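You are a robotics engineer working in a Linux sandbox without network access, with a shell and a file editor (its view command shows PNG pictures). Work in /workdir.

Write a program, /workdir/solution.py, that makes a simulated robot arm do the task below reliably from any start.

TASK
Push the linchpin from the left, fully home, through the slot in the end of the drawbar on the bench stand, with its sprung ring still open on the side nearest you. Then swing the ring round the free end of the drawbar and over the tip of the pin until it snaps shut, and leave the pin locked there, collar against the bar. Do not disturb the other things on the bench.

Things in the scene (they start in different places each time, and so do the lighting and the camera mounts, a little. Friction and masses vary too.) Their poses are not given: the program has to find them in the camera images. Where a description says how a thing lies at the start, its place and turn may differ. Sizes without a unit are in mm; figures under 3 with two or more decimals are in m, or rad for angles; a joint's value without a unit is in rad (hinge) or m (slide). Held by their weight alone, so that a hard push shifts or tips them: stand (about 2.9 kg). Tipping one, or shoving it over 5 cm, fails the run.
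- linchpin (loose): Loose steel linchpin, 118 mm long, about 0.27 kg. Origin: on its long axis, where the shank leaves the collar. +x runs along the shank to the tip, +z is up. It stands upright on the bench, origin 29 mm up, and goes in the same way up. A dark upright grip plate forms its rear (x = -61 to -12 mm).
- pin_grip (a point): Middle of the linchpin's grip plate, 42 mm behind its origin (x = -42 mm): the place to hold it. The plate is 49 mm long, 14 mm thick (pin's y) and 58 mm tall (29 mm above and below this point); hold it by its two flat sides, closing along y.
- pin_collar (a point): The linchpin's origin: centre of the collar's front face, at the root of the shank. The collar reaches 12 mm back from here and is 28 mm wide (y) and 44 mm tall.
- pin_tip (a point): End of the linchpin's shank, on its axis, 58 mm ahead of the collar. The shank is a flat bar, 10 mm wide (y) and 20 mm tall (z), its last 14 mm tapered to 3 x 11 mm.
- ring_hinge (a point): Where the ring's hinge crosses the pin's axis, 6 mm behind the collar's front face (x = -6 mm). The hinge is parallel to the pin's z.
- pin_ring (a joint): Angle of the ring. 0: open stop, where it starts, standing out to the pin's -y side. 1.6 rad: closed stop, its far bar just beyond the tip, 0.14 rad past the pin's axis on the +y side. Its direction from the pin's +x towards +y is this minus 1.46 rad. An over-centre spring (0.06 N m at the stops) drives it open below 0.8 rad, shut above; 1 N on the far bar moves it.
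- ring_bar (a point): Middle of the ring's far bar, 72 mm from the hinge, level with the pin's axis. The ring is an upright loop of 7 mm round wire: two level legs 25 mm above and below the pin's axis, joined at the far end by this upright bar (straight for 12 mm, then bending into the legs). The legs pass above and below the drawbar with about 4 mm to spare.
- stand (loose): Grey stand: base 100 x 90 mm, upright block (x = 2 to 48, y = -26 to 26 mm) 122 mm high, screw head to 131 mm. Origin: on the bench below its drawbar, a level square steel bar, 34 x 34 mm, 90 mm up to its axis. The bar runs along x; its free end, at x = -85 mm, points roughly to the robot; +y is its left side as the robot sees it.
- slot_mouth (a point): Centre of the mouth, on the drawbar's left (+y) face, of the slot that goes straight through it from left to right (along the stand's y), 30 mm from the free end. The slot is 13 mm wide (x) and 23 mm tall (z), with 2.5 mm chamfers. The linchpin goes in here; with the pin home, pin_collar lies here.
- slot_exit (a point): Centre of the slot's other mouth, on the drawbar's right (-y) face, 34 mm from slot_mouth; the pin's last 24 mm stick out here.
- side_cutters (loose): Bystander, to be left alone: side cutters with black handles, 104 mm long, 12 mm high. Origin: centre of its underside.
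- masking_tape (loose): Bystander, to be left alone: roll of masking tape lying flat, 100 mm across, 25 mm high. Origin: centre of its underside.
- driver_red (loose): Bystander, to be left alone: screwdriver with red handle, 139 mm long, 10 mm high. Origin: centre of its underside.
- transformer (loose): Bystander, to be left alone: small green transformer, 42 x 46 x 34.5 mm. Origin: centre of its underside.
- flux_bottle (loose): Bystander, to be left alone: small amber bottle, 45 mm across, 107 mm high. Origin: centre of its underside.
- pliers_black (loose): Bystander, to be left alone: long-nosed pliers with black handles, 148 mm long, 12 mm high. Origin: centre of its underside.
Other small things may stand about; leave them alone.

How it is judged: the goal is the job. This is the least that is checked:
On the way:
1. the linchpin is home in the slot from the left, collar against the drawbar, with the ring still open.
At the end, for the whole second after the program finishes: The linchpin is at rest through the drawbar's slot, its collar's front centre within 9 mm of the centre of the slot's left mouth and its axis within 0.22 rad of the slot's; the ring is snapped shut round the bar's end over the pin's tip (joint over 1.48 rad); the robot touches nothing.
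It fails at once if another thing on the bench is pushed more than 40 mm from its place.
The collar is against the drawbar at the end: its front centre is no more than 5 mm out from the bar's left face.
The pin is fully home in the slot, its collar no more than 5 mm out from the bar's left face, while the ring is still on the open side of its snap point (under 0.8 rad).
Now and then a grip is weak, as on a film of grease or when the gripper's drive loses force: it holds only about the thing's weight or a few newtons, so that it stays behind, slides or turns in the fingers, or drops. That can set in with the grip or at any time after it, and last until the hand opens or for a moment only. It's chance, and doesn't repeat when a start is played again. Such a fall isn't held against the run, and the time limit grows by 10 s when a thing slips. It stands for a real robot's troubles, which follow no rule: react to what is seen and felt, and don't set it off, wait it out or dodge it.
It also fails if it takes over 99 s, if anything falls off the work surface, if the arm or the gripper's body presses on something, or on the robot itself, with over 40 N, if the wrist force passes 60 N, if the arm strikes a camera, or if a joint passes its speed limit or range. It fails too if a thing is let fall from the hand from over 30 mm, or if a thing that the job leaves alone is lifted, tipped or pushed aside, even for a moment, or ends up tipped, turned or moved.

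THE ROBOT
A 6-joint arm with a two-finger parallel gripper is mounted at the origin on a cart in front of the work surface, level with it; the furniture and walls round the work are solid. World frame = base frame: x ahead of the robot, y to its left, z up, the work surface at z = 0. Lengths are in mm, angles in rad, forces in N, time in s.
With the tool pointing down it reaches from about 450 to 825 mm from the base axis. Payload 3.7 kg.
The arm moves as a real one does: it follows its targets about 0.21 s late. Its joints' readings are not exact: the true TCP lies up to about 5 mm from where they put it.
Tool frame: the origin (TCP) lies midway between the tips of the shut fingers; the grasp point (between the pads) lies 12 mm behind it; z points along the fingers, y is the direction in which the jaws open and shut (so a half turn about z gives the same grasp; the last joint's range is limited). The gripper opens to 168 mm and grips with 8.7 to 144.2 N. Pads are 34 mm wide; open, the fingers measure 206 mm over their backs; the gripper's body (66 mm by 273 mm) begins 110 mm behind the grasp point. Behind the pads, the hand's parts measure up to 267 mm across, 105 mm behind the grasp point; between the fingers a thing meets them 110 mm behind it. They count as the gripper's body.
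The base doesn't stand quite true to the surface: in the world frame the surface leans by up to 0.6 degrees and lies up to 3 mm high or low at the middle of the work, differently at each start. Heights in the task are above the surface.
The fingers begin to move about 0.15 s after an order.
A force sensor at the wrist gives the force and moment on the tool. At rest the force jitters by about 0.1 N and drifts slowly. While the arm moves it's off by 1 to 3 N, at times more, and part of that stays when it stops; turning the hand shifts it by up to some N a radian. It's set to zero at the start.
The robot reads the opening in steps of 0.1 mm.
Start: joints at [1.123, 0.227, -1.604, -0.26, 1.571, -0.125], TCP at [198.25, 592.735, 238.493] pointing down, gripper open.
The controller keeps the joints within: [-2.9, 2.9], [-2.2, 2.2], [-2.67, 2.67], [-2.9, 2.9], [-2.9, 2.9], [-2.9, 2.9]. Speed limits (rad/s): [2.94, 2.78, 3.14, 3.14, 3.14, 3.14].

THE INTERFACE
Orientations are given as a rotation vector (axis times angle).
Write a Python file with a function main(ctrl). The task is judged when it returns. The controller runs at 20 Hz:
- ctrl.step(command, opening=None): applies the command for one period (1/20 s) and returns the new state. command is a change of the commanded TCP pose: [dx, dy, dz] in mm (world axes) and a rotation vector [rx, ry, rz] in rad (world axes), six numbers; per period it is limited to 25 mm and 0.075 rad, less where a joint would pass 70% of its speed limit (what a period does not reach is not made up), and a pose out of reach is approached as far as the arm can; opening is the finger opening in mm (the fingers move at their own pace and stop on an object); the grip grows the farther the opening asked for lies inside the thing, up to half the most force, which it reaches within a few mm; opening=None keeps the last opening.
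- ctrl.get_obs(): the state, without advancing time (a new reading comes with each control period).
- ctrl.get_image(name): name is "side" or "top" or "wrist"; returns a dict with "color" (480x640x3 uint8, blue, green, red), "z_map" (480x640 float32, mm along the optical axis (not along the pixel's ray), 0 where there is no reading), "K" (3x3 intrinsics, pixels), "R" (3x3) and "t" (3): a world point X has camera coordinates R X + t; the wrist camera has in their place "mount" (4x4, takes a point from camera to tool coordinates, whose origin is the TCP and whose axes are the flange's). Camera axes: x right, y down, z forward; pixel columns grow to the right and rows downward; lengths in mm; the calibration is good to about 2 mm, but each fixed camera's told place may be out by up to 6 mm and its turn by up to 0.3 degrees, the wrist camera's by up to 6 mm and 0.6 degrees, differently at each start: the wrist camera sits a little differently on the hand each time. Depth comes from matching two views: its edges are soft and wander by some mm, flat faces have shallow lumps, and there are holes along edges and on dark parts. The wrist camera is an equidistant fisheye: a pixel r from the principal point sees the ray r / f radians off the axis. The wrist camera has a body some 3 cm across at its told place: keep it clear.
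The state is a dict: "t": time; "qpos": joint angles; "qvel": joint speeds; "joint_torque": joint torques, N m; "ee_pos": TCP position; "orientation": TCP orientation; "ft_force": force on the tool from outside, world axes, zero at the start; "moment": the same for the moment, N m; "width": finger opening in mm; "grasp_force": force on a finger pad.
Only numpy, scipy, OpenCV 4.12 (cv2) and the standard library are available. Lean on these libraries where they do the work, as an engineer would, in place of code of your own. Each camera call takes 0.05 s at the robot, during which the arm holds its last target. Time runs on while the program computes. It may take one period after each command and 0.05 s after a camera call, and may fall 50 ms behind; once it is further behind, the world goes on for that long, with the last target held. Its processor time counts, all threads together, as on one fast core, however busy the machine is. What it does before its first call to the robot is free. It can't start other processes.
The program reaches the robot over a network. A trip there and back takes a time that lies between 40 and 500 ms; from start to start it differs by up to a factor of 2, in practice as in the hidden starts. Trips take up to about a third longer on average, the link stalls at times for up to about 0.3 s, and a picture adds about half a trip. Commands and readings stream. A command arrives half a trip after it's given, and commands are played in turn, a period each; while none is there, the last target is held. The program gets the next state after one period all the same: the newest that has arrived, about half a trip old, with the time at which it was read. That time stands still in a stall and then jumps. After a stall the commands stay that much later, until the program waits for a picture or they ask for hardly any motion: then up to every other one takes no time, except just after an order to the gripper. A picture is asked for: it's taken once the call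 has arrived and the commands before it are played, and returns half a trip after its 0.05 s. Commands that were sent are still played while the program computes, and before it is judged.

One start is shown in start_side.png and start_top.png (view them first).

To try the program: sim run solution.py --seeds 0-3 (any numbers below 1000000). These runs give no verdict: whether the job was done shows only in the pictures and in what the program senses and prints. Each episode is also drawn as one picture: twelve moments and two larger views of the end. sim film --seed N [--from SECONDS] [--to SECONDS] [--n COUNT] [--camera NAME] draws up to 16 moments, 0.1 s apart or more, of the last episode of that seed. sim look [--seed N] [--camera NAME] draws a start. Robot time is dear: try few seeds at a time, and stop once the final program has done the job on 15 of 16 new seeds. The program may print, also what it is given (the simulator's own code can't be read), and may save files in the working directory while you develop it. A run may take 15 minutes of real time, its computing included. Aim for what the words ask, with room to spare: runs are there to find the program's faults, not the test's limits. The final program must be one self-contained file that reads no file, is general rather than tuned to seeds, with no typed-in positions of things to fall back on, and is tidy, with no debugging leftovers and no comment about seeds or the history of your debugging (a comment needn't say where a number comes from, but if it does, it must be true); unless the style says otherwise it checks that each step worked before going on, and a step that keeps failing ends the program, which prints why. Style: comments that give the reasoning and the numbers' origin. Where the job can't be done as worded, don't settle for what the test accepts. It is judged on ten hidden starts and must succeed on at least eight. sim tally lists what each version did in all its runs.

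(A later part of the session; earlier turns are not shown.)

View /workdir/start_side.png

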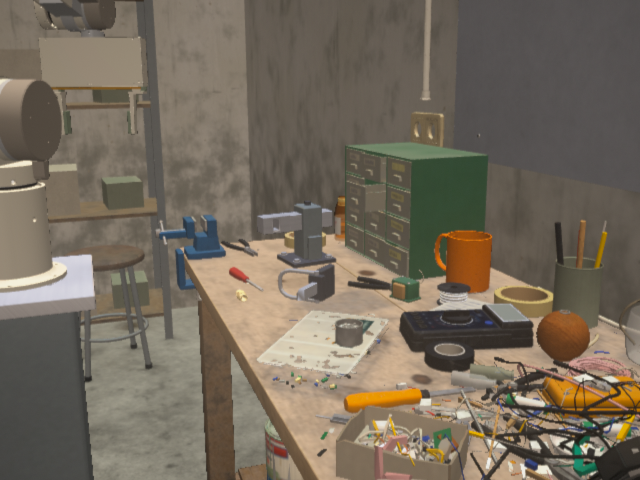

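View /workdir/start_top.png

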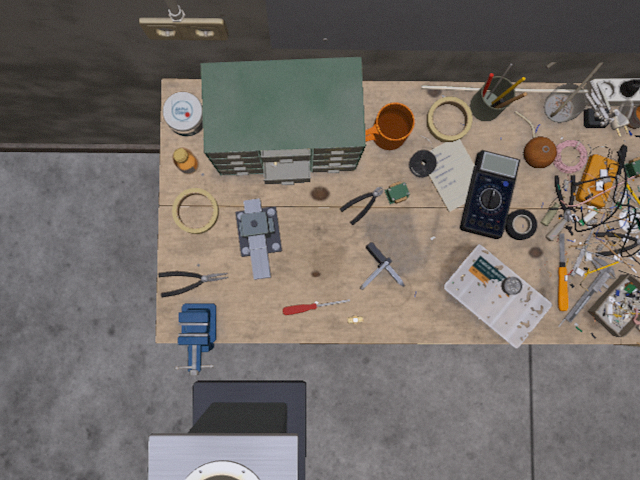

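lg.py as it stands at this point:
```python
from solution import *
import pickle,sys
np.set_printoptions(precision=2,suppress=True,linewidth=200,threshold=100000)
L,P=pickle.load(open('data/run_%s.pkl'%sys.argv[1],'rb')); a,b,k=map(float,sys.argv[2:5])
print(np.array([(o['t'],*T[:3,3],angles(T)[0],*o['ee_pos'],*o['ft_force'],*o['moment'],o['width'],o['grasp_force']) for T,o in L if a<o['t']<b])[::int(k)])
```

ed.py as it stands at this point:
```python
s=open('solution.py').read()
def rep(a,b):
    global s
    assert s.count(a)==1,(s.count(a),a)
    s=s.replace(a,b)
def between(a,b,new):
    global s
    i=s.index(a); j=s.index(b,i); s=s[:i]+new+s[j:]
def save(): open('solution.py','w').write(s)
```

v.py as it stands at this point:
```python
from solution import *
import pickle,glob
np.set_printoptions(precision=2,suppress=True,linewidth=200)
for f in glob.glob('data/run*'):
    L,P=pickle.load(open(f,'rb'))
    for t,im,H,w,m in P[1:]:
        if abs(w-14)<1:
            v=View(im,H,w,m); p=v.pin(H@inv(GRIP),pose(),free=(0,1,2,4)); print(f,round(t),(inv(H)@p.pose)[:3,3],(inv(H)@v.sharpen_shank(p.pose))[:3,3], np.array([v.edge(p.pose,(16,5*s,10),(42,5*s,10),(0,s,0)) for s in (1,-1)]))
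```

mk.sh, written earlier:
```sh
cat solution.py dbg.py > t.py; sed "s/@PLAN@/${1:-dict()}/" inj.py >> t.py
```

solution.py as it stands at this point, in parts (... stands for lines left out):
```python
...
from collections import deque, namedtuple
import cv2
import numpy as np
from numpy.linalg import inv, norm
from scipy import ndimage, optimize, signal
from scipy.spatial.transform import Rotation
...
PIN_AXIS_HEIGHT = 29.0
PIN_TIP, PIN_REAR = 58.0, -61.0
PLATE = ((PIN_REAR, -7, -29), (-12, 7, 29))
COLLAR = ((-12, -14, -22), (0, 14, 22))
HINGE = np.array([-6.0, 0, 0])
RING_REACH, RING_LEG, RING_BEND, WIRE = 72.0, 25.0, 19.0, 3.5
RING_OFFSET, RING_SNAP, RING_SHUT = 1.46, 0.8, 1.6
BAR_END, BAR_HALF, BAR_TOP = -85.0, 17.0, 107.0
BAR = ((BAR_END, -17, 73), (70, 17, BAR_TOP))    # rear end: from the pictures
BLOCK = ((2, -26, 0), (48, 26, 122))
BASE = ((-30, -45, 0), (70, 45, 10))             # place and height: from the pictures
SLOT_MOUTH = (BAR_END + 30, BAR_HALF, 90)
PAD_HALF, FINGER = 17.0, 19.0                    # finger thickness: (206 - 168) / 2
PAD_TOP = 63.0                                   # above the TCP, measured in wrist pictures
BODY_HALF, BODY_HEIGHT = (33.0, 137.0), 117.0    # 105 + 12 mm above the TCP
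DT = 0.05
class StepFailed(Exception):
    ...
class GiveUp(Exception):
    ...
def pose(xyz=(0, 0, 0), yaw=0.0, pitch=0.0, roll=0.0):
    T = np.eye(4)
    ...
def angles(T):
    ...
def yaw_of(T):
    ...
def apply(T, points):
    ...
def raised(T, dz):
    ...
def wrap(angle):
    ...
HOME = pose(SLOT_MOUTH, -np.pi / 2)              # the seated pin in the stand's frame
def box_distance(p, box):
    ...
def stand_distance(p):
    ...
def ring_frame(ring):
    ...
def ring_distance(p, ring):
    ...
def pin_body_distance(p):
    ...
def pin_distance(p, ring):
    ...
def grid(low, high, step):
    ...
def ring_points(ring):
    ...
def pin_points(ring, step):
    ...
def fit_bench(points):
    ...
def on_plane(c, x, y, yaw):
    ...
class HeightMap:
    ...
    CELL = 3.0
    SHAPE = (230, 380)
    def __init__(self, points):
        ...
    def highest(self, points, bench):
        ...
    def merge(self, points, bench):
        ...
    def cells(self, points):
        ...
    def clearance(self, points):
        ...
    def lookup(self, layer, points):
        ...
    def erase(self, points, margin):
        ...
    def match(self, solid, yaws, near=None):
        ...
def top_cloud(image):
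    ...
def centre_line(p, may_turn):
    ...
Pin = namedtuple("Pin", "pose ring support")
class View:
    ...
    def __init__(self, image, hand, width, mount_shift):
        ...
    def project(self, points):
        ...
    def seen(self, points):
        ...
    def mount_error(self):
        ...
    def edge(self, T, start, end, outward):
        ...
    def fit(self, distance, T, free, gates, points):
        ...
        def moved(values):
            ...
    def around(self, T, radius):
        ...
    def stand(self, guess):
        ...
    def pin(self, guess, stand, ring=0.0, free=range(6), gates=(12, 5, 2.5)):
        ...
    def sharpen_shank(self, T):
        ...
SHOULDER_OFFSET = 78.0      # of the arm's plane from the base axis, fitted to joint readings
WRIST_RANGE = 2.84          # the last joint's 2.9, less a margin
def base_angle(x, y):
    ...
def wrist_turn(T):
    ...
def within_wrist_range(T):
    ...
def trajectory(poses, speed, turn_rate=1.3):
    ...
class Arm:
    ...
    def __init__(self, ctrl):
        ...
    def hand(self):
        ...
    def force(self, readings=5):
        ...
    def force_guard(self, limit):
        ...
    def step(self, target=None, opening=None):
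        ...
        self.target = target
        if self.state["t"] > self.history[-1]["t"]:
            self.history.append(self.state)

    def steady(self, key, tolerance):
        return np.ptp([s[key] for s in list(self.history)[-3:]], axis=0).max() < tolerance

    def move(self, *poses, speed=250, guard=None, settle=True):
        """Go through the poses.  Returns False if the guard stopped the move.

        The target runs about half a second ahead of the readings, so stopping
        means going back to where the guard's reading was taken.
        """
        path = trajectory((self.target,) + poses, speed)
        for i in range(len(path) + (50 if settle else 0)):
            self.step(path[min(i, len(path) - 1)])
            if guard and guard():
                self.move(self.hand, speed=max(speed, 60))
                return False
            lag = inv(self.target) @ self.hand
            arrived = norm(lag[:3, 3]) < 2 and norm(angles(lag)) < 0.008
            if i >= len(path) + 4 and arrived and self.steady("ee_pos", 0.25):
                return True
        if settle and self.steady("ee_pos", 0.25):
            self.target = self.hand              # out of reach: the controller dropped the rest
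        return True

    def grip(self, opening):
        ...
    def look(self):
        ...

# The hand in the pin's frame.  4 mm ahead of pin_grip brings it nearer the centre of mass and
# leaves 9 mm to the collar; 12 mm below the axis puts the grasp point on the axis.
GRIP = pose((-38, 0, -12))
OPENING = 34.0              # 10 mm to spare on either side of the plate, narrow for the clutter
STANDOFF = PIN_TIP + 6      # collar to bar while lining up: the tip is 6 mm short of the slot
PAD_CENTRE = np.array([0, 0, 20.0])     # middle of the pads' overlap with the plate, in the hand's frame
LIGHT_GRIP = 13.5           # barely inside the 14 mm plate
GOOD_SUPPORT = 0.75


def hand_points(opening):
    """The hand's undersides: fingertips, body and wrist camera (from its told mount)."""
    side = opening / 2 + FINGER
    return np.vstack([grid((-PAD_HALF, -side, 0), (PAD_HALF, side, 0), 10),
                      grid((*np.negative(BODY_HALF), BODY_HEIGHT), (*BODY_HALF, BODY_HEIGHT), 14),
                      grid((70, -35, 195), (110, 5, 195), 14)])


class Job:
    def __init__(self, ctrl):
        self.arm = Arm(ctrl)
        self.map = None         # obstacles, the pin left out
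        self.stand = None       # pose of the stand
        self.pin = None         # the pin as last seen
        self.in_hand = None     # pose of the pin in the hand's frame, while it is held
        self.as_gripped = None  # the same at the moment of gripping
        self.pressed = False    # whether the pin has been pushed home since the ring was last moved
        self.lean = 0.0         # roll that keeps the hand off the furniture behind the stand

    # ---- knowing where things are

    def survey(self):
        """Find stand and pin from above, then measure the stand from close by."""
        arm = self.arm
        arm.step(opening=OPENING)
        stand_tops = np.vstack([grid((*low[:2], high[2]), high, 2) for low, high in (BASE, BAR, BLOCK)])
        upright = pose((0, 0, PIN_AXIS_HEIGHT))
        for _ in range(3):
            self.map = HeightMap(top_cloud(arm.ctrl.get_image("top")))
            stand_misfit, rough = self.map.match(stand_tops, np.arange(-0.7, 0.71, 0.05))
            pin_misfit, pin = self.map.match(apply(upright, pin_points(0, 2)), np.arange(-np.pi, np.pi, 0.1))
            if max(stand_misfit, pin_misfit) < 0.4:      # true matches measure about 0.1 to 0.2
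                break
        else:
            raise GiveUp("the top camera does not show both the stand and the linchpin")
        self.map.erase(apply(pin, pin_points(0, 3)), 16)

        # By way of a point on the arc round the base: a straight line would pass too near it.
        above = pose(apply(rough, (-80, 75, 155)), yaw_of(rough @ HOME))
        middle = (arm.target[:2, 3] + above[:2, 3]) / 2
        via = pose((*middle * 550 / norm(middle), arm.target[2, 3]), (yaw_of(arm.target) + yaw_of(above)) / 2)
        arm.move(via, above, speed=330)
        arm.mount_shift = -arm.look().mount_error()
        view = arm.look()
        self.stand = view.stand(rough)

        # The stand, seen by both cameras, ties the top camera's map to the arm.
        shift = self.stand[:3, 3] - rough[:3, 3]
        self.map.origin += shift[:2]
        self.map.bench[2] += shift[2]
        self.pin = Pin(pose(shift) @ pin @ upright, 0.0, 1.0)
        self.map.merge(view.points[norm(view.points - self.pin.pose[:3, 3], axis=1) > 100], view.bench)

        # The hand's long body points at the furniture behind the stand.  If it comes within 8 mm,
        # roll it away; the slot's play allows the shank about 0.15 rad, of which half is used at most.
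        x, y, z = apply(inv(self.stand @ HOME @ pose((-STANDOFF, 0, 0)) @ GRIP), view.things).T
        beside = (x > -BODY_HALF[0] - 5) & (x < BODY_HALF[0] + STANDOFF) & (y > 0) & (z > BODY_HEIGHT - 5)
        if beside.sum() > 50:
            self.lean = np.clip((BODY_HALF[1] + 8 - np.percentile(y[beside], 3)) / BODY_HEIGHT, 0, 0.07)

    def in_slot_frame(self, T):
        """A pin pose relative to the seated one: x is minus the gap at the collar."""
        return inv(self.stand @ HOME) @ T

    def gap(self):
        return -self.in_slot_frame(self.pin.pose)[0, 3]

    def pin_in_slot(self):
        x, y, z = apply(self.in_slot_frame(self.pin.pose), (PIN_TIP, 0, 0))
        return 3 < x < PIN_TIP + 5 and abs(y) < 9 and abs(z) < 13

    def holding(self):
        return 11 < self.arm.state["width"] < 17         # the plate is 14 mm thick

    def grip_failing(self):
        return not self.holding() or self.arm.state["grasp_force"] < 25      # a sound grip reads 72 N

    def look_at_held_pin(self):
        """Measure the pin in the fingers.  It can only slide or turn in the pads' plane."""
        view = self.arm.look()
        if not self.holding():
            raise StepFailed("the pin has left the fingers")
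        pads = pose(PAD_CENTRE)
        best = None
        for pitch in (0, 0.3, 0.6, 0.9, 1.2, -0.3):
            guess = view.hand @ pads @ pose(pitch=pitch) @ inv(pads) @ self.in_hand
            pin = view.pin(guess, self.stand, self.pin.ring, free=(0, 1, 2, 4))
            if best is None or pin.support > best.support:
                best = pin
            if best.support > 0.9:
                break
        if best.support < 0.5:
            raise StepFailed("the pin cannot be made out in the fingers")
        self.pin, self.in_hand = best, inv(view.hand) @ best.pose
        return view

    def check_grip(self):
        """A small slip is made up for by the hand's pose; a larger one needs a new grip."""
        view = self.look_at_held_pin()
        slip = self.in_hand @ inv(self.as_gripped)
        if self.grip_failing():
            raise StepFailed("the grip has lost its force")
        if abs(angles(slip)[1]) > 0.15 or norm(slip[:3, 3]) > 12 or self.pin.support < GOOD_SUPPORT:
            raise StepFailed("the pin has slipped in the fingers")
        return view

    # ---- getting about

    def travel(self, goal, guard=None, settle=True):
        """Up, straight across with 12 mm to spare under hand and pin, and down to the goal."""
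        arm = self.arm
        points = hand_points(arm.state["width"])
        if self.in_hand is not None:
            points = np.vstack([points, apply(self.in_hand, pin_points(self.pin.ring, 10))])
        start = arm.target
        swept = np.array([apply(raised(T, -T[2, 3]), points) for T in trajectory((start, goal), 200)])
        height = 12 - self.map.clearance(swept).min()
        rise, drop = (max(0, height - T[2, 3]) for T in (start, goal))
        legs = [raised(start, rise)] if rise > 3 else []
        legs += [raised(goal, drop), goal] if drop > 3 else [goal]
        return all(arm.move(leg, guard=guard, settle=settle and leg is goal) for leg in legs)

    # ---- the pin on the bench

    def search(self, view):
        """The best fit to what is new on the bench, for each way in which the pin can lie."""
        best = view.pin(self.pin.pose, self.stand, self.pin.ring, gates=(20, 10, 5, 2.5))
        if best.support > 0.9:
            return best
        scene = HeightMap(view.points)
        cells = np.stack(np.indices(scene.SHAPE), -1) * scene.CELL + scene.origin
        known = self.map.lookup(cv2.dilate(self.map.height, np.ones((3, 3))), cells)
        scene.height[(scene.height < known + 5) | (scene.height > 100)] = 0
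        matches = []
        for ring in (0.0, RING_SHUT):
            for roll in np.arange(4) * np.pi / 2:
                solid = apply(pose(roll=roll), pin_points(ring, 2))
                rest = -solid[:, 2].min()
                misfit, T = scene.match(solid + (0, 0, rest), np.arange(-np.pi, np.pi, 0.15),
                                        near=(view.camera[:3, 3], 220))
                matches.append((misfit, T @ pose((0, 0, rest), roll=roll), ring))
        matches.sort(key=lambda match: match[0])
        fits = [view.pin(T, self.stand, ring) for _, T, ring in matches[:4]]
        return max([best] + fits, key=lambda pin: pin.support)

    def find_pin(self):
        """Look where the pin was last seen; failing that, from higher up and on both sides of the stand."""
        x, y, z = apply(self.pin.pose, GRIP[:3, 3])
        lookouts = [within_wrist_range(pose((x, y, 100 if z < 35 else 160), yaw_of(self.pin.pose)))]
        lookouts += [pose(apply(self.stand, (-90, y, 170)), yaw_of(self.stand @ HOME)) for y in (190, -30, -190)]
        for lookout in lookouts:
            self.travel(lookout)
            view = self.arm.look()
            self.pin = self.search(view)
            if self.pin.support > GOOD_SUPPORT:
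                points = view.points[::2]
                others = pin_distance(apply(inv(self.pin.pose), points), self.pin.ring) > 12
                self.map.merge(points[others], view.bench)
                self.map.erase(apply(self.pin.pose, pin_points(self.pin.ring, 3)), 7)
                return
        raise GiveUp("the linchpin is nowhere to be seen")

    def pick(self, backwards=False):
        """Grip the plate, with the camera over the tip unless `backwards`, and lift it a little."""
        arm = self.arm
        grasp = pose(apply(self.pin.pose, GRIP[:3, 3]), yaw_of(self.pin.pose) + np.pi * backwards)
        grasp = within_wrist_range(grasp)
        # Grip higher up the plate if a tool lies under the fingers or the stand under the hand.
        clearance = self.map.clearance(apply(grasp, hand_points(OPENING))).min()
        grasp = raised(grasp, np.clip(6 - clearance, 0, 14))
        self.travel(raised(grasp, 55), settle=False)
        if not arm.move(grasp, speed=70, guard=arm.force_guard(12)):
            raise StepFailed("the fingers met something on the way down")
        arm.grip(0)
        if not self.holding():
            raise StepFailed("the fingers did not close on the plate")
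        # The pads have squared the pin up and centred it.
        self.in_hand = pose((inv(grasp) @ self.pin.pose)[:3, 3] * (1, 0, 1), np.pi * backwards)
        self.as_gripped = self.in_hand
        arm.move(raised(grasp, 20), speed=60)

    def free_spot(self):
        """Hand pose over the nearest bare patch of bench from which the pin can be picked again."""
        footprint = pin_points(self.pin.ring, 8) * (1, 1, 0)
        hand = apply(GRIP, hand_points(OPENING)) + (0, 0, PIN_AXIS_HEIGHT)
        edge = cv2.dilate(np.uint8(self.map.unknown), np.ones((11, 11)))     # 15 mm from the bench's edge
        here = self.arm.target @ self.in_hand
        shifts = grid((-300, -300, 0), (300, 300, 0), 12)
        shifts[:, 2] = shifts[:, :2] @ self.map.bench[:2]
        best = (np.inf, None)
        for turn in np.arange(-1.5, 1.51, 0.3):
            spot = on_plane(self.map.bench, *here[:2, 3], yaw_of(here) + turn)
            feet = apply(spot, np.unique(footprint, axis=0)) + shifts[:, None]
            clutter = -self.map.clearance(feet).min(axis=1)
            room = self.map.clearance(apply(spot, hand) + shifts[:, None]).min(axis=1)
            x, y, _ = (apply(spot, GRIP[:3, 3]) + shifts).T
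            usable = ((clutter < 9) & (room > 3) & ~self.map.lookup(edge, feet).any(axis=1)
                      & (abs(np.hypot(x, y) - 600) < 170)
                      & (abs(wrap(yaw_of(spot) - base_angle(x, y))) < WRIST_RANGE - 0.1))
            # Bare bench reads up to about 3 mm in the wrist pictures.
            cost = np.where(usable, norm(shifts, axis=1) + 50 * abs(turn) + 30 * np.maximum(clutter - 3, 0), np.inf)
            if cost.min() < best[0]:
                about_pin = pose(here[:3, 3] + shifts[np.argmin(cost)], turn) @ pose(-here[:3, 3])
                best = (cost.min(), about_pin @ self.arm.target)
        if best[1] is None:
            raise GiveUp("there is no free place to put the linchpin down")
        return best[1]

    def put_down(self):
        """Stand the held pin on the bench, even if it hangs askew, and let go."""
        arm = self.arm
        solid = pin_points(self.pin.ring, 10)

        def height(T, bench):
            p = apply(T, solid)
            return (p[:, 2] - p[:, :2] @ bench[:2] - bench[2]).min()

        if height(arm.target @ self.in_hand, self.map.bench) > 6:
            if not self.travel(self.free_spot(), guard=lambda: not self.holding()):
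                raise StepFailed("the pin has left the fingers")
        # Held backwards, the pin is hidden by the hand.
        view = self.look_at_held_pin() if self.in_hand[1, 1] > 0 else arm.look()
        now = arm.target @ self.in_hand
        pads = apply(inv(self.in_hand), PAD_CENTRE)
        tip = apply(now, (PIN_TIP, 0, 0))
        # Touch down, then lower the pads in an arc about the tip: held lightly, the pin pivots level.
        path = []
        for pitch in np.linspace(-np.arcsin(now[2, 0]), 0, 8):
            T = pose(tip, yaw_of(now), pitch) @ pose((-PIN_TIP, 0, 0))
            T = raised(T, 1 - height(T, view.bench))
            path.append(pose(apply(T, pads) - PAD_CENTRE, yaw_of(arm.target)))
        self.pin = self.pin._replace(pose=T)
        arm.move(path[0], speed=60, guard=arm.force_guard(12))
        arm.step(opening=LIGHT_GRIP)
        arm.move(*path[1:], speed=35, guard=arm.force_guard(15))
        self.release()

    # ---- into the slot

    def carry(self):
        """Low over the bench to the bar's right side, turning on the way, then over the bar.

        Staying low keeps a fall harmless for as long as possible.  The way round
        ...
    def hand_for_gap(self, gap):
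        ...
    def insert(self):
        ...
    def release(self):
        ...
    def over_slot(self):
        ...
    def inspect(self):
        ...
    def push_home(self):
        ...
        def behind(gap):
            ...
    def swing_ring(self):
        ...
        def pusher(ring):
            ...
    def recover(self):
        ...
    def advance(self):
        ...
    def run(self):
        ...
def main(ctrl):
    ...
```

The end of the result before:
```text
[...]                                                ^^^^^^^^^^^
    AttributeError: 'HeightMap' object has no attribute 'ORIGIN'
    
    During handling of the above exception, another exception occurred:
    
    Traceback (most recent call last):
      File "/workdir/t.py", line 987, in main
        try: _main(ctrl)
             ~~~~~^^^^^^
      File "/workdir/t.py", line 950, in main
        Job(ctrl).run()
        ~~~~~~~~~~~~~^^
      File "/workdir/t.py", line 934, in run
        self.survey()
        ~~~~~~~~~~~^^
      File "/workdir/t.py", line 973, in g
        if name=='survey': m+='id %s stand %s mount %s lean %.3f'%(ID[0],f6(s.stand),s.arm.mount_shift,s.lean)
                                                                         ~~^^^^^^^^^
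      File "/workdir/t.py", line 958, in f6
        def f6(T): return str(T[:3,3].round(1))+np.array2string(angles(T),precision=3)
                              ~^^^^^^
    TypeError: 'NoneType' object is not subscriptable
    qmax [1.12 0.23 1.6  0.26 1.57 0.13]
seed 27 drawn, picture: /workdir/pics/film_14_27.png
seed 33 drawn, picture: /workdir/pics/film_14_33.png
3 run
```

```bash
cd /workdir; sed -i 's/self.ORIGIN/self.origin/' solution.py; wc -l solution.py; sh mk.sh; sim run t.py --seeds 0,27,33
```

```text
952 solution.py
seed 0: ran (47.78 s, 0.92 s of it while the program computed)
  peaks (forces smoothed over 0.04 s; joint_speed as a share of its limit): {'wrist_N': 5.09, 'joint_speed': 0.49}
  printed:
      5.4 survey           dF 5.7 id 165802 stand [550.3 -87.7   6.1][-0.252 -0.01   0.009] mount [ 3.13  2.67 -3.97] lean 0.000
     10.6 find_pin         dF 3.4 [ 461.6 -254.    33.2][1.801 0.001 0.009] ring 0.03 sup 1.00
     15.0 pick             dF 4.4 
     15.5 look_at_held_pin dF 0.1 slot [199.9  11.  -41.6][-2.659  0.003  0.014] ring 0.03 sup 1.00 hand [37.7  0.1 11. ][ 0.  0. -0.] gf 72
     20.6 look_at_held_pin dF 0.1 slot [164.5   0.3 -18.4][ 0.    -0.011 -0.011] ring 0.03 sup 0.97 hand [37.7  0.1 11.1][ 0.    -0.001 -0.   ] gf 72
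     24.4 carry            dF 4.6 
     24.9 look_at_held_pin dF 0.5 slot [-67.3  -0.    0.3][-0.    -0.003  0.   ] ring 0.03 sup 0.97 hand [37.6 -0.  11.1][ 0.    -0.003 -0.   ] gf 72
     31.5 look_at_held_pin dF 1.2 slot [ 0.6 -0.3 -0.2][ 0.     0.002 -0.   ] ring 0.03 sup 1.00 hand [37.5 -0.1 11. ][ 0.    -0.002 -0.   ] gf 72
     31.5 insert           dF 3.7 slot [-0.5 -0.7 -0.6][ 0.002  0.003 -0.001] ring 0.03 sup 1.00
     35.1 inspect          dF 1.9 slot [-1.5 -1.  -2. ][-0.005 -0.098  0.03 ] ring 0.03 sup 0.92
     43.3 swing_ring       dF 2.6 
     46.1 inspect          dF 2.8 slot [-2.5 -1.3 -2.1][ 0.04  -0.094 -0.039] ring 1.58 sup 0.99
    Done: collar 2.5 mm from the bar, ring at 1.58 rad.
    qmax [1.12 0.45 2.52 1.01 1.58 2.56]
seed 27: ran (66.58 s, 1.5 s of it while the program computed)
  peaks (forces smoothed over 0.04 s; joint_speed as a share of its limit): {'wrist_N': 12.73, 'joint_speed': 0.49}
  printed:
      5.8 survey           dF 3.3 id 208274 stand [575.8 -46.4   4.8][-0.097 -0.003  0.006] mount [0.1  4.24 1.57] lean 0.000
     11.1 find_pin         dF 3.6 [ 529.9 -267.5   32.3][ 2.989  0.005 -0.   ] ring 0.02 sup 1.00
     15.9 pick             dF 3.0 
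     16.5 look_at_held_pin dF 0.3 slot [240.5  31.3 -41.3][-1.627  0.004  0.006] ring 0.04 sup 1.00 hand [37.8 -0.2 10.7][-0.     0.009 -0.   ] gf 72
     19.7 carry            dF 2.2 
    At 20 s: the grip failed on the way to the stand.
     20.3 look_at_held_pin dF 0.2 slot [222.7  14.9 -41.5][-1.128  0.152  0.004] ring 0.03 sup 1.00 hand [37.  -0.3  2. ][-0.     0.161  0.   ] gf 72
     22.4 look_at_held_pin dF 0.2 slot [222.6  14.9 -41.5][-1.128  0.153  0.004] ring 0.03 sup 1.00 hand [37.  -0.3  1.9][0.    0.162 0.   ] gf 72
     26.7 put_down         dF 15.4 
     28.7 find_pin         dF 1.8 [ 521.9 -243.9   32.4][-2.797  0.012  0.008] ring 0.02 sup 1.00
     28.7 recover          dF 15.2 
     33.6 pick             dF 6.3 
     34.1 look_at_held_pin dF 0.3 slot [217.7  20.7 -41.4][-1.13   0.007  0.004] ring 0.04 sup 1.00 hand [38.1 -0.3 10.3][ 0.     0.014 -0.   ] gf 72
     37.0 look_at_held_pin dF 0.4 slot [164.5  -0.1 -18.5][-0.     0.008 -0.004] ring 0.04 sup 1.00 hand [38.1 -0.4 10.3][ 0.     0.015 -0.   ] gf 72
     41.8 carry            dF 3.3 
     42.5 look_at_held_pin dF 0.2 slot [-67.3   0.    1. ][-0.    -0.004 -0.   ] ring 0.03 sup 1.00 hand [38.2 -0.5 10.3][0.    0.014 0.   ] gf 72
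     49.6 look_at_held_pin dF 2.9 slot [-0.4  0.1  0.8][ 0.    -0.002 -0.   ] ring 0.04 sup 0.99 hand [37.8 -0.2 10.3][ 0.     0.013 -0.   ] gf 72
     49.6 insert           dF 2.9 slot [-1.1 -0.4  0.7][-0.005 -0.001 -0.001] ring 0.04 sup 0.99
     53.4 inspect          dF 1.8 slot [-1.6 -1.  -2.1][ 0.01  -0.092  0.041] ring 0.02 sup 1.00
     62.0 swing_ring       dF 2.6 
     65.0 inspect          dF 2.6 slot [-2.7 -1.5 -2.1][ 0.056 -0.094 -0.041] ring 1.58 sup 0.93
    Done: collar 2.7 mm from the bar, ring at 1.58 rad.
    qmax [1.12 0.6  2.46 0.92 1.58 2.72]
seed 33: ran (44.7 s, 0.53 s of it while the program computed)
  peaks (forces smoothed over 0.04 s; joint_speed as a share of its limit): {'wrist_N': 4.35, 'joint_speed': 0.49}
  printed:
      5.5 survey           dF 3.9 id 160143 stand [593.  -99.7   1.7][-0.143  0.    -0.004] mount [-5.31  1.05 -0.28] lean 0.000
      9.4 find_pin         dF 3.0 [ 523.  -387.1   31.4][-1.74  -0.006  0.014] ring 0.02 sup 1.00
     14.1 pick             dF 3.4 
     14.7 look_at_held_pin dF 0.3 slot [311.4  26.7 -42. ][-0.025 -0.002 -0.   ] ring 0.02 sup 1.00 hand [37.8 -0.2 11.6][ 0.    -0.005  0.   ] gf 72
     17.2 look_at_held_pin dF 0.1 slot [164.7  -0.2 -18.4][-0.    -0.003  0.   ] ring 0.02 sup 0.99 hand [37.8 -0.3 11.6][ 0.    -0.007  0.   ] gf 72
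     21.1 carry            dF 3.0 
     21.6 look_at_held_pin dF 0.5 slot [-66.9  -0.    0.3][-0. -0.  0.] ring 0.02 sup 1.00 hand [38.  -0.4 11.7][ 0.    -0.007  0.   ] gf 72
     28.1 look_at_held_pin dF 0.3 slot [ 0.5  0.4 -0.2][ 0.     0.002 -0.   ] ring 0.02 sup 0.95 hand [37.6 -0.  11.6][ 0.    -0.005  0.   ] gf 72
     28.1 insert           dF 2.5 slot [-0.6 -0.8 -0.3][-0.001  0.003 -0.001] ring 0.02 sup 0.95
     31.9 inspect          dF 3.6 slot [-1.9 -1.5 -1.9][ 0.008 -0.097  0.041] ring 0.02 sup 0.95
     40.2 swing_ring       dF 2.5 
     43.1 inspect          dF 2.2 slot [-2.6 -1.7 -2.1][ 0.053 -0.092 -0.029] ring 1.60 sup 1.00
    Done: collar 2.6 mm from the bar, ring at 1.60 rad.
    qmax [1.12 0.61 2.39 0.88 1.57 1.62]
seed 0 drawn, picture: /workdir/pics/film_17_0.png
seed 27 drawn, picture: /workdir/pics/film_17_27.png
seed 33 drawn, picture: /workdir/pics/film_17_33.png
3 run
```

```bash
cd /workdir; cp data/run_208274.pkl data/slip1.pkl; python3 lg.py 208274 17 27 3
```

```text
[[  17.03  558.34 -253.69   44.27   -3.03  567.76 -272.83   41.43   -0.61    0.74   -2.48   -0.01   -0.04    0.     13.72   71.87]
 [  17.19  551.5  -239.07   47.08   -2.84  567.87 -272.87   41.72   -0.56    0.58   -2.38   -0.02   -0.05   -0.01   13.72   71.87]
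 [  17.29  544.62 -224.4    49.89   -2.64  567.27 -271.82   41.98   -0.07    0.92   -2.06   -0.1    -0.09   -0.02   13.72   71.87]
 [  17.48  537.75 -209.72   52.71   -2.45  563.04 -263.49   42.98   -0.79    1.38   -1.88   -0.08   -0.08   -0.01   13.72   71.87]
 [  17.64  530.88 -195.05   55.52   -2.25  556.93 -249.86   45.92   -0.9    -0.65   -2.51   -0.02   -0.05   -0.02   13.72   71.86]
 [  17.79  524.   -180.38   58.34   -2.06  550.56 -235.67   49.     -1.56    0.61   -1.05    0.02    0.     -0.01   13.87   24.36]
 [  17.93  524.47 -181.35   58.17   -2.07  544.16 -221.88   51.68   -1.3     1.73   -1.35    0.02   -0.02   -0.     13.72   72.09]
 [  18.06  527.42 -187.5    57.13   -2.15  538.49 -209.65   54.06    0.41   -0.07   -3.46    0.02   -0.04   -0.01   13.72   72.09]
 [  18.24  533.39 -199.93   55.03   -2.32  530.14 -191.78   57.52   -1.59    1.54   -3.65    0.11    0.03    0.01   13.72   72.09]
 [  18.39  540.37 -214.46   52.58   -2.51  526.64 -182.94   60.15   -1.09    0.98   -1.72    0.15    0.03    0.02   13.72   72.1 ]
 [  18.54  546.54 -227.31   50.41   -2.68  525.77 -181.72   59.92   -0.53    0.8    -1.53    0.03   -0.05    0.     13.72   72.1 ]
 [  18.66  549.88 -234.26   49.24   -2.78  526.5  -183.69   58.88   -1.23    1.23   -2.1     0.15    0.05    0.01   13.72   72.1 ]
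 [  18.82  550.55 -235.65   49.     -2.8   531.3  -193.31   57.39   -1.41    0.48   -2.26    0.1     0.01   -0.01   13.72   72.09]
 [  18.98  550.56 -235.67   49.     -2.8   538.07 -207.95   54.57   -1.2     0.97   -1.52    0.03   -0.03    0.     13.72   72.09]
 [  19.09  550.56 -235.67   49.     -2.8   542.51 -217.67   52.64   -0.6     1.11   -1.52   -0.02   -0.06   -0.01   13.72   72.09]
 [  19.3   550.56 -235.67   49.     -2.8   548.31 -230.71   49.88   -0.04    0.54   -2.31   -0.06   -0.07   -0.02   13.72   72.1 ]
 [  19.42  550.56 -235.67   49.     -2.8   549.64 -233.53   49.42   -0.73    0.85   -2.35   -0.04   -0.06   -0.02   13.72   72.1 ]
 [  19.59  550.56 -235.67   49.     -2.8   550.6  -234.73   50.01   -0.74    0.8    -2.29    0.     -0.06   -0.     13.72   72.1 ]
 [  20.34  550.56 -235.67   49.     -2.8   550.73 -235.28   49.92   -0.72    0.78   -2.36    0.01   -0.05   -0.01   13.72   72.1 ]
 [  21.04  550.56 -235.67   49.     -2.8   550.73 -235.29   49.91   -0.74    0.92   -2.31    0.02   -0.05   -0.01   13.72   72.1 ]
 [  21.18  550.56 -235.67   49.     -2.8   550.74 -235.27   49.91   -0.69    0.94   -2.43    0.01   -0.05   -0.     13.72   72.1 ]
 [  21.38  550.56 -235.67   49.     -2.8   550.76 -235.24   49.91   -0.83    0.82   -2.25    0.01   -0.05   -0.     13.72   72.1 ]
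 [  21.53  550.56 -235.67   49.     -2.8   550.77 -235.24   49.91   -0.77    0.96   -2.28    0.01   -0.04   -0.01   13.72   72.1 ]
 [  21.68  550.56 -235.67   49.     -2.8   550.77 -235.23   49.91   -0.8     0.83   -2.41    0.02   -0.05   -0.01   13.72   72.1 ]
 [  22.43  550.56 -235.67   48.75   -2.8   550.77 -235.23   49.91   -0.78    0.82   -2.37    0.     -0.04   -0.01   13.72   72.1 ]
 [  22.6   550.57 -235.67   43.     -2.8   550.77 -235.23   49.91   -0.8     0.83   -2.37    0.01   -0.05   -0.01   13.72   72.1 ]
 [  22.74  550.59 -235.66   34.29   -2.8   550.77 -235.23   49.91   -0.72    0.88   -2.34    0.02   -0.04   -0.01   13.72   72.1 ]
 [  22.85  550.59 -235.66   31.12   -2.8   550.77 -235.23   49.9    -0.7     0.85   -2.18    0.02   -0.05   -0.     13.72   72.1 ]
 [  23.03  550.59 -235.66   31.12   -2.8   551.19 -235.42   48.5    -0.94    0.8    -2.68    0.03   -0.03   -0.01   13.72   72.1 ]
 [  23.18  550.59 -235.66   31.12   -2.8   551.68 -235.74   45.13   -0.29    0.71   -1.65    0.     -0.06   -0.     13.72   72.1 ]
 [  23.35  550.59 -235.66   31.12   -2.8   550.52 -235.1    35.64   -0.69    1.48   -3.44    0.02   -0.03   -0.     13.72   72.1 ]
 [  23.5   550.59 -235.66   31.12   -2.8   550.21 -234.91   31.94   -0.61    0.96   -2.87    0.01   -0.04   -0.01   13.72   72.1 ]
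 [  23.64  550.59 -235.66   31.12   -2.8   550.9  -235.3    32.38   -0.63    0.9    -2.43    0.01   -0.05   -0.01   13.72   72.1 ]
 [  23.77  550.67 -235.63   31.01   -2.8   550.98 -235.34   32.45   -0.77    0.95   -2.43    0.02   -0.02   -0.01   13.72   72.1 ]
 [  23.89  552.3  -235.05   28.23   -2.8   550.95 -235.33   32.42   -0.7     0.99   -2.45    0.02   -0.04   -0.02   13.72   72.1 ]
 [  24.07  553.5  -234.62   25.93   -2.8   550.89 -235.29   32.25   -0.8     0.84   -2.48    0.01   -0.04   -0.     13.72   72.1 ]
 [  24.23  553.54 -234.6    25.87   -2.8   550.84 -235.26   32.1    -0.77    0.86   -2.2     0.01   -0.04   -0.01   13.72   72.1 ]
 [  24.4   553.54 -234.6    25.87   -2.8   550.84 -235.26   31.39   -0.84    1.14   -1.5     0.01   -0.05   -0.01   13.87   18.8 ]
 [  24.54  553.54 -234.6    25.87   -2.8   551.65 -234.98   28.76   -2.73    0.36    5.78    0.05    0.97    0.08   13.87   19.78]
 [  24.7   553.54 -234.6    25.87   -2.8   553.7  -234.9    27.68   -3.9     1.29   12.16    0.34    1.43    0.03   14.02   23.08]
 [  24.8   553.54 -234.6    25.87   -2.8   554.11 -234.89   27.62   -3.39    1.63   12.3     0.39    1.38    0.04   14.02   23.14]
 [  25.    553.54 -234.6    25.87   -2.8   554.3  -234.92   27.64   -3.66    1.79   12.3     0.46    1.39    0.03   14.02   23.18]
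 [  25.14  553.54 -234.6    25.87   -2.8   554.33 -234.93   27.64   -3.55    1.82   12.23    0.48    1.36    0.02   14.02   23.2 ]
 [  25.31  553.54 -234.6    25.87   -2.8   554.34 -234.93   27.64   -3.56    1.83   12.49    0.45    1.36    0.01   14.02   23.19]
 [  25.45  553.54 -234.6    25.87   -2.8   554.14 -234.78   27.19   -0.51    0.68    0.58   -0.01    0.01   -0.01   23.65    0.  ]
 [  25.6   553.54 -234.6    25.87   -2.8   554.   -234.51   26.81   -0.59    0.97    0.04    0.01    0.03   -0.     33.58    0.  ]
 [  25.74  553.54 -234.6    25.87   -2.8   553.91 -234.31   26.69   -0.78    0.78    0.07    0.      0.02   -0.01   34.02    0.  ]
 [  25.9   553.54 -234.6    27.07   -2.8   553.85 -234.22   26.62   -0.7     0.67   -0.07    0.      0.01   -0.     34.02    0.  ]
 [  26.04  553.54 -234.6    34.64   -2.8   553.82 -234.2    26.6    -0.74    0.78    0.03   -0.      0.02   -0.01   34.02    0.  ]
 [  26.21  553.54 -234.6    49.94   -2.8   553.79 -234.18   26.58   -0.68    0.79   -0.05   -0.01    0.01   -0.     34.02    0.  ]
 [  26.35  553.54 -234.6    66.81   -2.8   553.44 -233.97   26.31   -0.82    0.68   -0.29    0.      0.02    0.     34.02    0.  ]
 [  26.5   553.54 -234.6    77.69   -2.8   552.59 -233.48   28.18   -0.72    0.7    -0.87   -0.      0.02   -0.     34.02    0.  ]
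 [  26.64  553.54 -234.6    80.75   -2.8   552.4  -233.37   36.04   -0.81    0.57   -0.77    0.01    0.02    0.01   34.02    0.  ]
 [  26.78  553.53 -234.6    81.01   -2.8   553.51 -234.02   50.71   -1.39    1.08   -0.55    0.01    0.01   -0.     34.02    0.  ]
 [  26.93  553.23 -234.64   85.03   -2.8   554.46 -234.57   66.64   -0.78    0.53    0.35    0.01    0.02   -0.01   34.02    0.  ]]
```

```bash
cd /workdir; python3 - <<'E'
from ed import *
between("        now = arm.target @ self.in_hand\n        pads =","    # ---- into the slot",'''        # With up to 0.5 rad of droop the pin's centre of mass has at most 12 mm to settle once
        # its front is on the bench.  Any more droop is taken out by leaning the hand back.
        droop = -np.arcsin((arm.target @ self.in_hand)[2, 0])
        leaning = arm.target @ pose(pitch=-np.clip(droop - 0.5, 0, 0.6))
        down = raised(leaning, 1 - height(leaning @ self.in_hand, view.bench))
        arm.move(down, speed=60, guard=arm.force_guard(10))
        self.pin = self.pin._replace(pose=raised(on_plane(view.bench, *(down @ self.in_hand)[:2, 3],
                                                          yaw_of(down @ self.in_hand)), PIN_AXIS_HEIGHT))
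        arm.grip(16.5)          # loose, but near enough to keep the settling pin upright
        self.release()

''')
rep("LIGHT_GRIP = 13.5           # barely inside the 14 mm plate\n","")
rep("guard=None, settle=True):\n        \"\"\"Go through","guard=None, settle=True, back_up=True):\n        \"\"\"Go through")
rep('''so stopping
        means going back to where the guard's reading was taken.''','''so after a
        contact it has to `back_up` to where the guard's reading was taken.''')
rep("self.move(self.hand, speed=max(speed, 60))","self.move(self.hand if back_up else self.target, speed=60)")
rep("settle=settle and leg is goal)","settle=settle and leg is goal, back_up=False)")
save()
E
cat > inj.py <<'E'

# ---- fault injection (development only): plan = (n-th in-hand look, delay, opening, periods)
PLAN=@PLAN@
_step2=Arm.step; INJ={'t0':None,'st':0,'looks':0}
_lk=Job.look_at_held_pin
def lk(s):
    r=_lk(s); INJ['looks']+=1; return r
Job.look_at_held_pin=lk
def step2(s,target=None,opening=None):
    pl=PLAN.get(ID[0]); t=len(LOG)*.05
    if pl:
        if INJ['t0'] is None and INJ['looks']>=pl[0]: INJ['t0']=t
        if INJ['t0'] is not None:
            if INJ['st']==0 and t>INJ['t0']+pl[1]: INJ['st']=1; INJ['n']=0; opening=pl[2]; print('INJECT',s.state['t'],s.target[:3,3])
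            elif INJ['st']==1:
                INJ['n']+=1
                if opening is not None: INJ['st']=2
                elif INJ['n']>=pl[3]: INJ['st']=2; opening=0
    _step2(s,target,opening)
Arm.step=step2
E
sh mk.sh "{171375:(2,1.2,14.3,12),159567:(2,2.9,14.3,12),170188:(2,0.6,14.3,12),165029:(2,1.9,14.3,12)}"; sim run t.py --seeds 1-4
```

```text
seed 1: ran (26.27 s, 0.84 s of it while the program computed)
  peaks (forces smoothed over 0.04 s; joint_speed as a share of its limit): {'wrist_N': 4.91, 'joint_speed': 0.54}
  printed:
      5.0 survey           dF 3.2 id 171375 stand [565.2 -60.6   1.6][0.216 0.001 0.005] mount [ 3.18 -3.19 -1.78] lean 0.000
      8.7 find_pin         dF 4.1 [ 520.4 -339.8   30.9][0.839 0.005 0.021] ring 0.02 sup 1.00
     13.1 pick             dF 3.6 
     13.5 look_at_held_pin dF 0.2 slot [279.7 -48.9 -39.7][ 2.194  0.008 -0.004] ring 0.03 sup 1.00 hand [37.8 -0.  11.7][-0.     0.007 -0.   ] gf 72
     17.9 look_at_held_pin dF 0.1 slot [164.9  -0.1 -17.9][-0.     0.001  0.001] ring 0.02 sup 1.00 hand [38.1 -0.2 11.7][-0.     0.006 -0.   ] gf 72
    INJECT 19.1333 [ 527.07 -142.62  146.67]
     20.4 carry            dF 5.0 
    At 20 s: the grip failed on the way over the bar.
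     20.8 look_at_held_pin dF 0.3 slot [164.9  -0.1 -17.9][-0.     0.001  0.001] ring 0.02 sup 1.00 hand [38.1 -0.2 11.7][-0.     0.006 -0.   ] gf 0
     24.4 find_pin         dF 2.0 [ 580.  -134.1   16.7][ 0.428 -0.139 -1.568] ring -0.01 sup 0.99
     24.4 recover          dF 2.1 
    Giving up: lying.
    qmax [1.12 0.58 2.27 0.91 1.57 1.63]
seed 2: ran (29.6 s, 1.14 s of it while the program computed)
  peaks (forces smoothed over 0.04 s; joint_speed as a share of its limit): {'wrist_N': 4.68, 'joint_speed': 0.48}
  printed:
      5.2 survey           dF 2.9 id 159567 stand [590.8 -69.    1.4][-0.218  0.     0.01 ] mount [5.4  1.8  0.39] lean 0.000
     10.2 find_pin         dF 3.0 [ 558.9 -235.5   29.4][ 1.624 -0.005 -0.006] ring 0.01 sup 1.00
     14.7 pick             dF 3.9 
     15.1 look_at_held_pin dF 0.1 slot [186.5  60.7 -40.3][-2.87   0.003  0.002] ring 0.03 sup 1.00 hand [36.8 -0.4 11.3][-0.    -0.004  0.   ] gf 72
     19.4 look_at_held_pin dF 0.2 slot [163.3  -0.1 -17.3][ 0.    -0.016  0.   ] ring 0.03 sup 1.00 hand [36.9 -0.2 11.4][-0.    -0.004 -0.   ] gf 72
    INJECT 22.3167 [563.4   60.15  84.47]
     23.4 carry            dF 3.3 
    At 23 s: the grip failed on the way over the bar.
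     23.9 look_at_held_pin dF 1.1 slot [163.3  -0.1 -17.3][ 0.    -0.016  0.   ] ring 0.03 sup 1.00 hand [36.9 -0.2 11.4][-0.    -0.004 -0.   ] gf 0
     27.4 find_pin         dF 2.4 [562.   22.9  17.5][-1.297 -0.134 -1.566] ring 0.03 sup 1.00
     27.4 recover          dF 2.4 
    Giving up: lying.
    qmax [1.12 0.59 2.16 0.9  1.58 2.24]
seed 3: ran (33.01 s, 2.36 s of it while the program computed)
  peaks (forces smoothed over 0.04 s; joint_speed as a share of its limit): {'wrist_N': 4.71, 'joint_speed': 0.24}
  printed:
      5.2 survey           dF 3.3 id 170188 stand [ 600.3 -120.4    0.2][-0.163 -0.018  0.009] mount [ 0.36  1.24 -3.7 ] lean 0.000
      8.4 find_pin         dF 2.6 [ 487.2 -347.6   26.8][-1.703  0.007  0.033] ring 0.03 sup 1.00
     12.9 pick             dF 3.5 
     13.3 look_at_held_pin dF 0.3 slot [259.7 -18.5 -40.1][ 0.031 -0.    -0.019] ring 0.03 sup 1.00 hand [38.9 -0.1 10.4][-0.     0.009 -0.   ] gf 72
     15.8 look_at_held_pin dF 0.4 slot [165.8   0.2 -19.2][-0.    -0.004 -0.018] ring 0.03 sup 0.99 hand [38.9  0.  10.3][0.    0.006 0.   ] gf 72
    INJECT 16.4333 [ 527.   -220.36  138.1 ]
     17.5 carry            dF 4.7 
    At 17 s: the grip failed on the way over the bar.
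     17.9 look_at_held_pin dF 0.2 slot [165.8   0.2 -19.2][-0.    -0.004 -0.018] ring 0.03 sup 0.99 hand [38.9  0.  10.3][0.    0.006 0.   ] gf 0
     31.0 find_pin         dF 3.8 [ 611.  -241.3   14.9][ 1.794  0.077 -1.583] ring -0.15 sup 0.73
     31.0 recover          dF 2.7 
    Giving up: the linchpin is nowhere to be seen.
    qmax [1.12 0.52 2.13 0.98 1.57 1.74]
seed 4: ran (37.05 s, 2.36 s of it while the program computed)
  peaks (forces smoothed over 0.04 s; joint_speed as a share of its limit): {'wrist_N': 4.74, 'joint_speed': 0.28}
  printed:
      5.4 survey           dF 4.6 id 165029 stand [ 593.6 -151.5    4.7][-0.215 -0.001  0.002] mount [-0.34  0.94  3.67] lean 0.000
     10.2 find_pin         dF 3.0 [ 522.6 -343.8   34.3][-2.266  0.002  0.006] ring 0.01 sup 1.00
     14.6 pick             dF 4.0 
     15.1 look_at_held_pin dF 0.1 slot [219.9  26.9 -40.2][-0.48  -0.002  0.   ] ring 0.03 sup 1.00 hand [38.1  0.1 11.2][-0.     0.002 -0.   ] gf 72
     17.2 look_at_held_pin dF 0.2 slot [165.1   0.1 -18.2][-0.    -0.002 -0.001] ring 0.03 sup 1.00 hand [38.4  0.  11.2][-0.     0.002 -0.   ] gf 72
    INJECT 19.125 [ 542.93 -125.18  231.58]
     20.4 carry            dF 3.7 
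    At 20 s: the grip failed on the way over the bar.
     20.9 look_at_held_pin dF 0.2 slot [165.1   0.1 -18.2][-0.    -0.002 -0.001] ring 0.03 sup 1.00 hand [38.4  0.  11.2][-0.     0.002 -0.   ] gf 0
     35.2 find_pin         dF 3.7 [ 645.6 -337.3    9.2][ 1.467  0.052 -3.129] ring 1.34 sup 0.52
     35.2 recover          dF 2.7 
    Giving up: the linchpin is nowhere to be seen.
    qmax [1.12 0.6  2.12 0.88 1.57 1.74]
seed 1 drawn, picture: /workdir/pics/film_21_1.png
seed 2 drawn, picture: /workdir/pics/film_21_2.png
seed 3 drawn, picture: /workdir/pics/film_21_3.png
seed 4 drawn, picture: /workdir/pics/film_21_4.png
4 run
```

```bash
cd /workdir; for i in 171375 159567 170188 165029; do cp data/run_$i.pkl data/drop_$i.pkl; done; cat > v.py <<'E'
from solution import *
import pickle,glob
np.set_printoptions(precision=1,suppress=True,linewidth=200)
R=[]
for i in (171375,159567,170188,165029):
    L,P=pickle.load(open(f'data/drop_{i}.pkl','rb'))
    R+=[p[1]['color'][:380] for p in (P[-1:] if len(P)<10 else (P[-4],P[-1]))]
    v=View(*P[2][1:]); p=apply(inv(v.hand),v.points); p=p[(p[:,2]>-10)&(abs(p[:,1])<110)]; print(len(p),p[::len(p)//10+1])
cv2.imwrite('a.png',np.vstack([np.hstack(R[i:i+2]) for i in (0,2,4)]))
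E
python3 v.py
```

View /workdir/a.png

```text
0 []
0 []
0 []
1 [[-10.   16.   47.6]]
```

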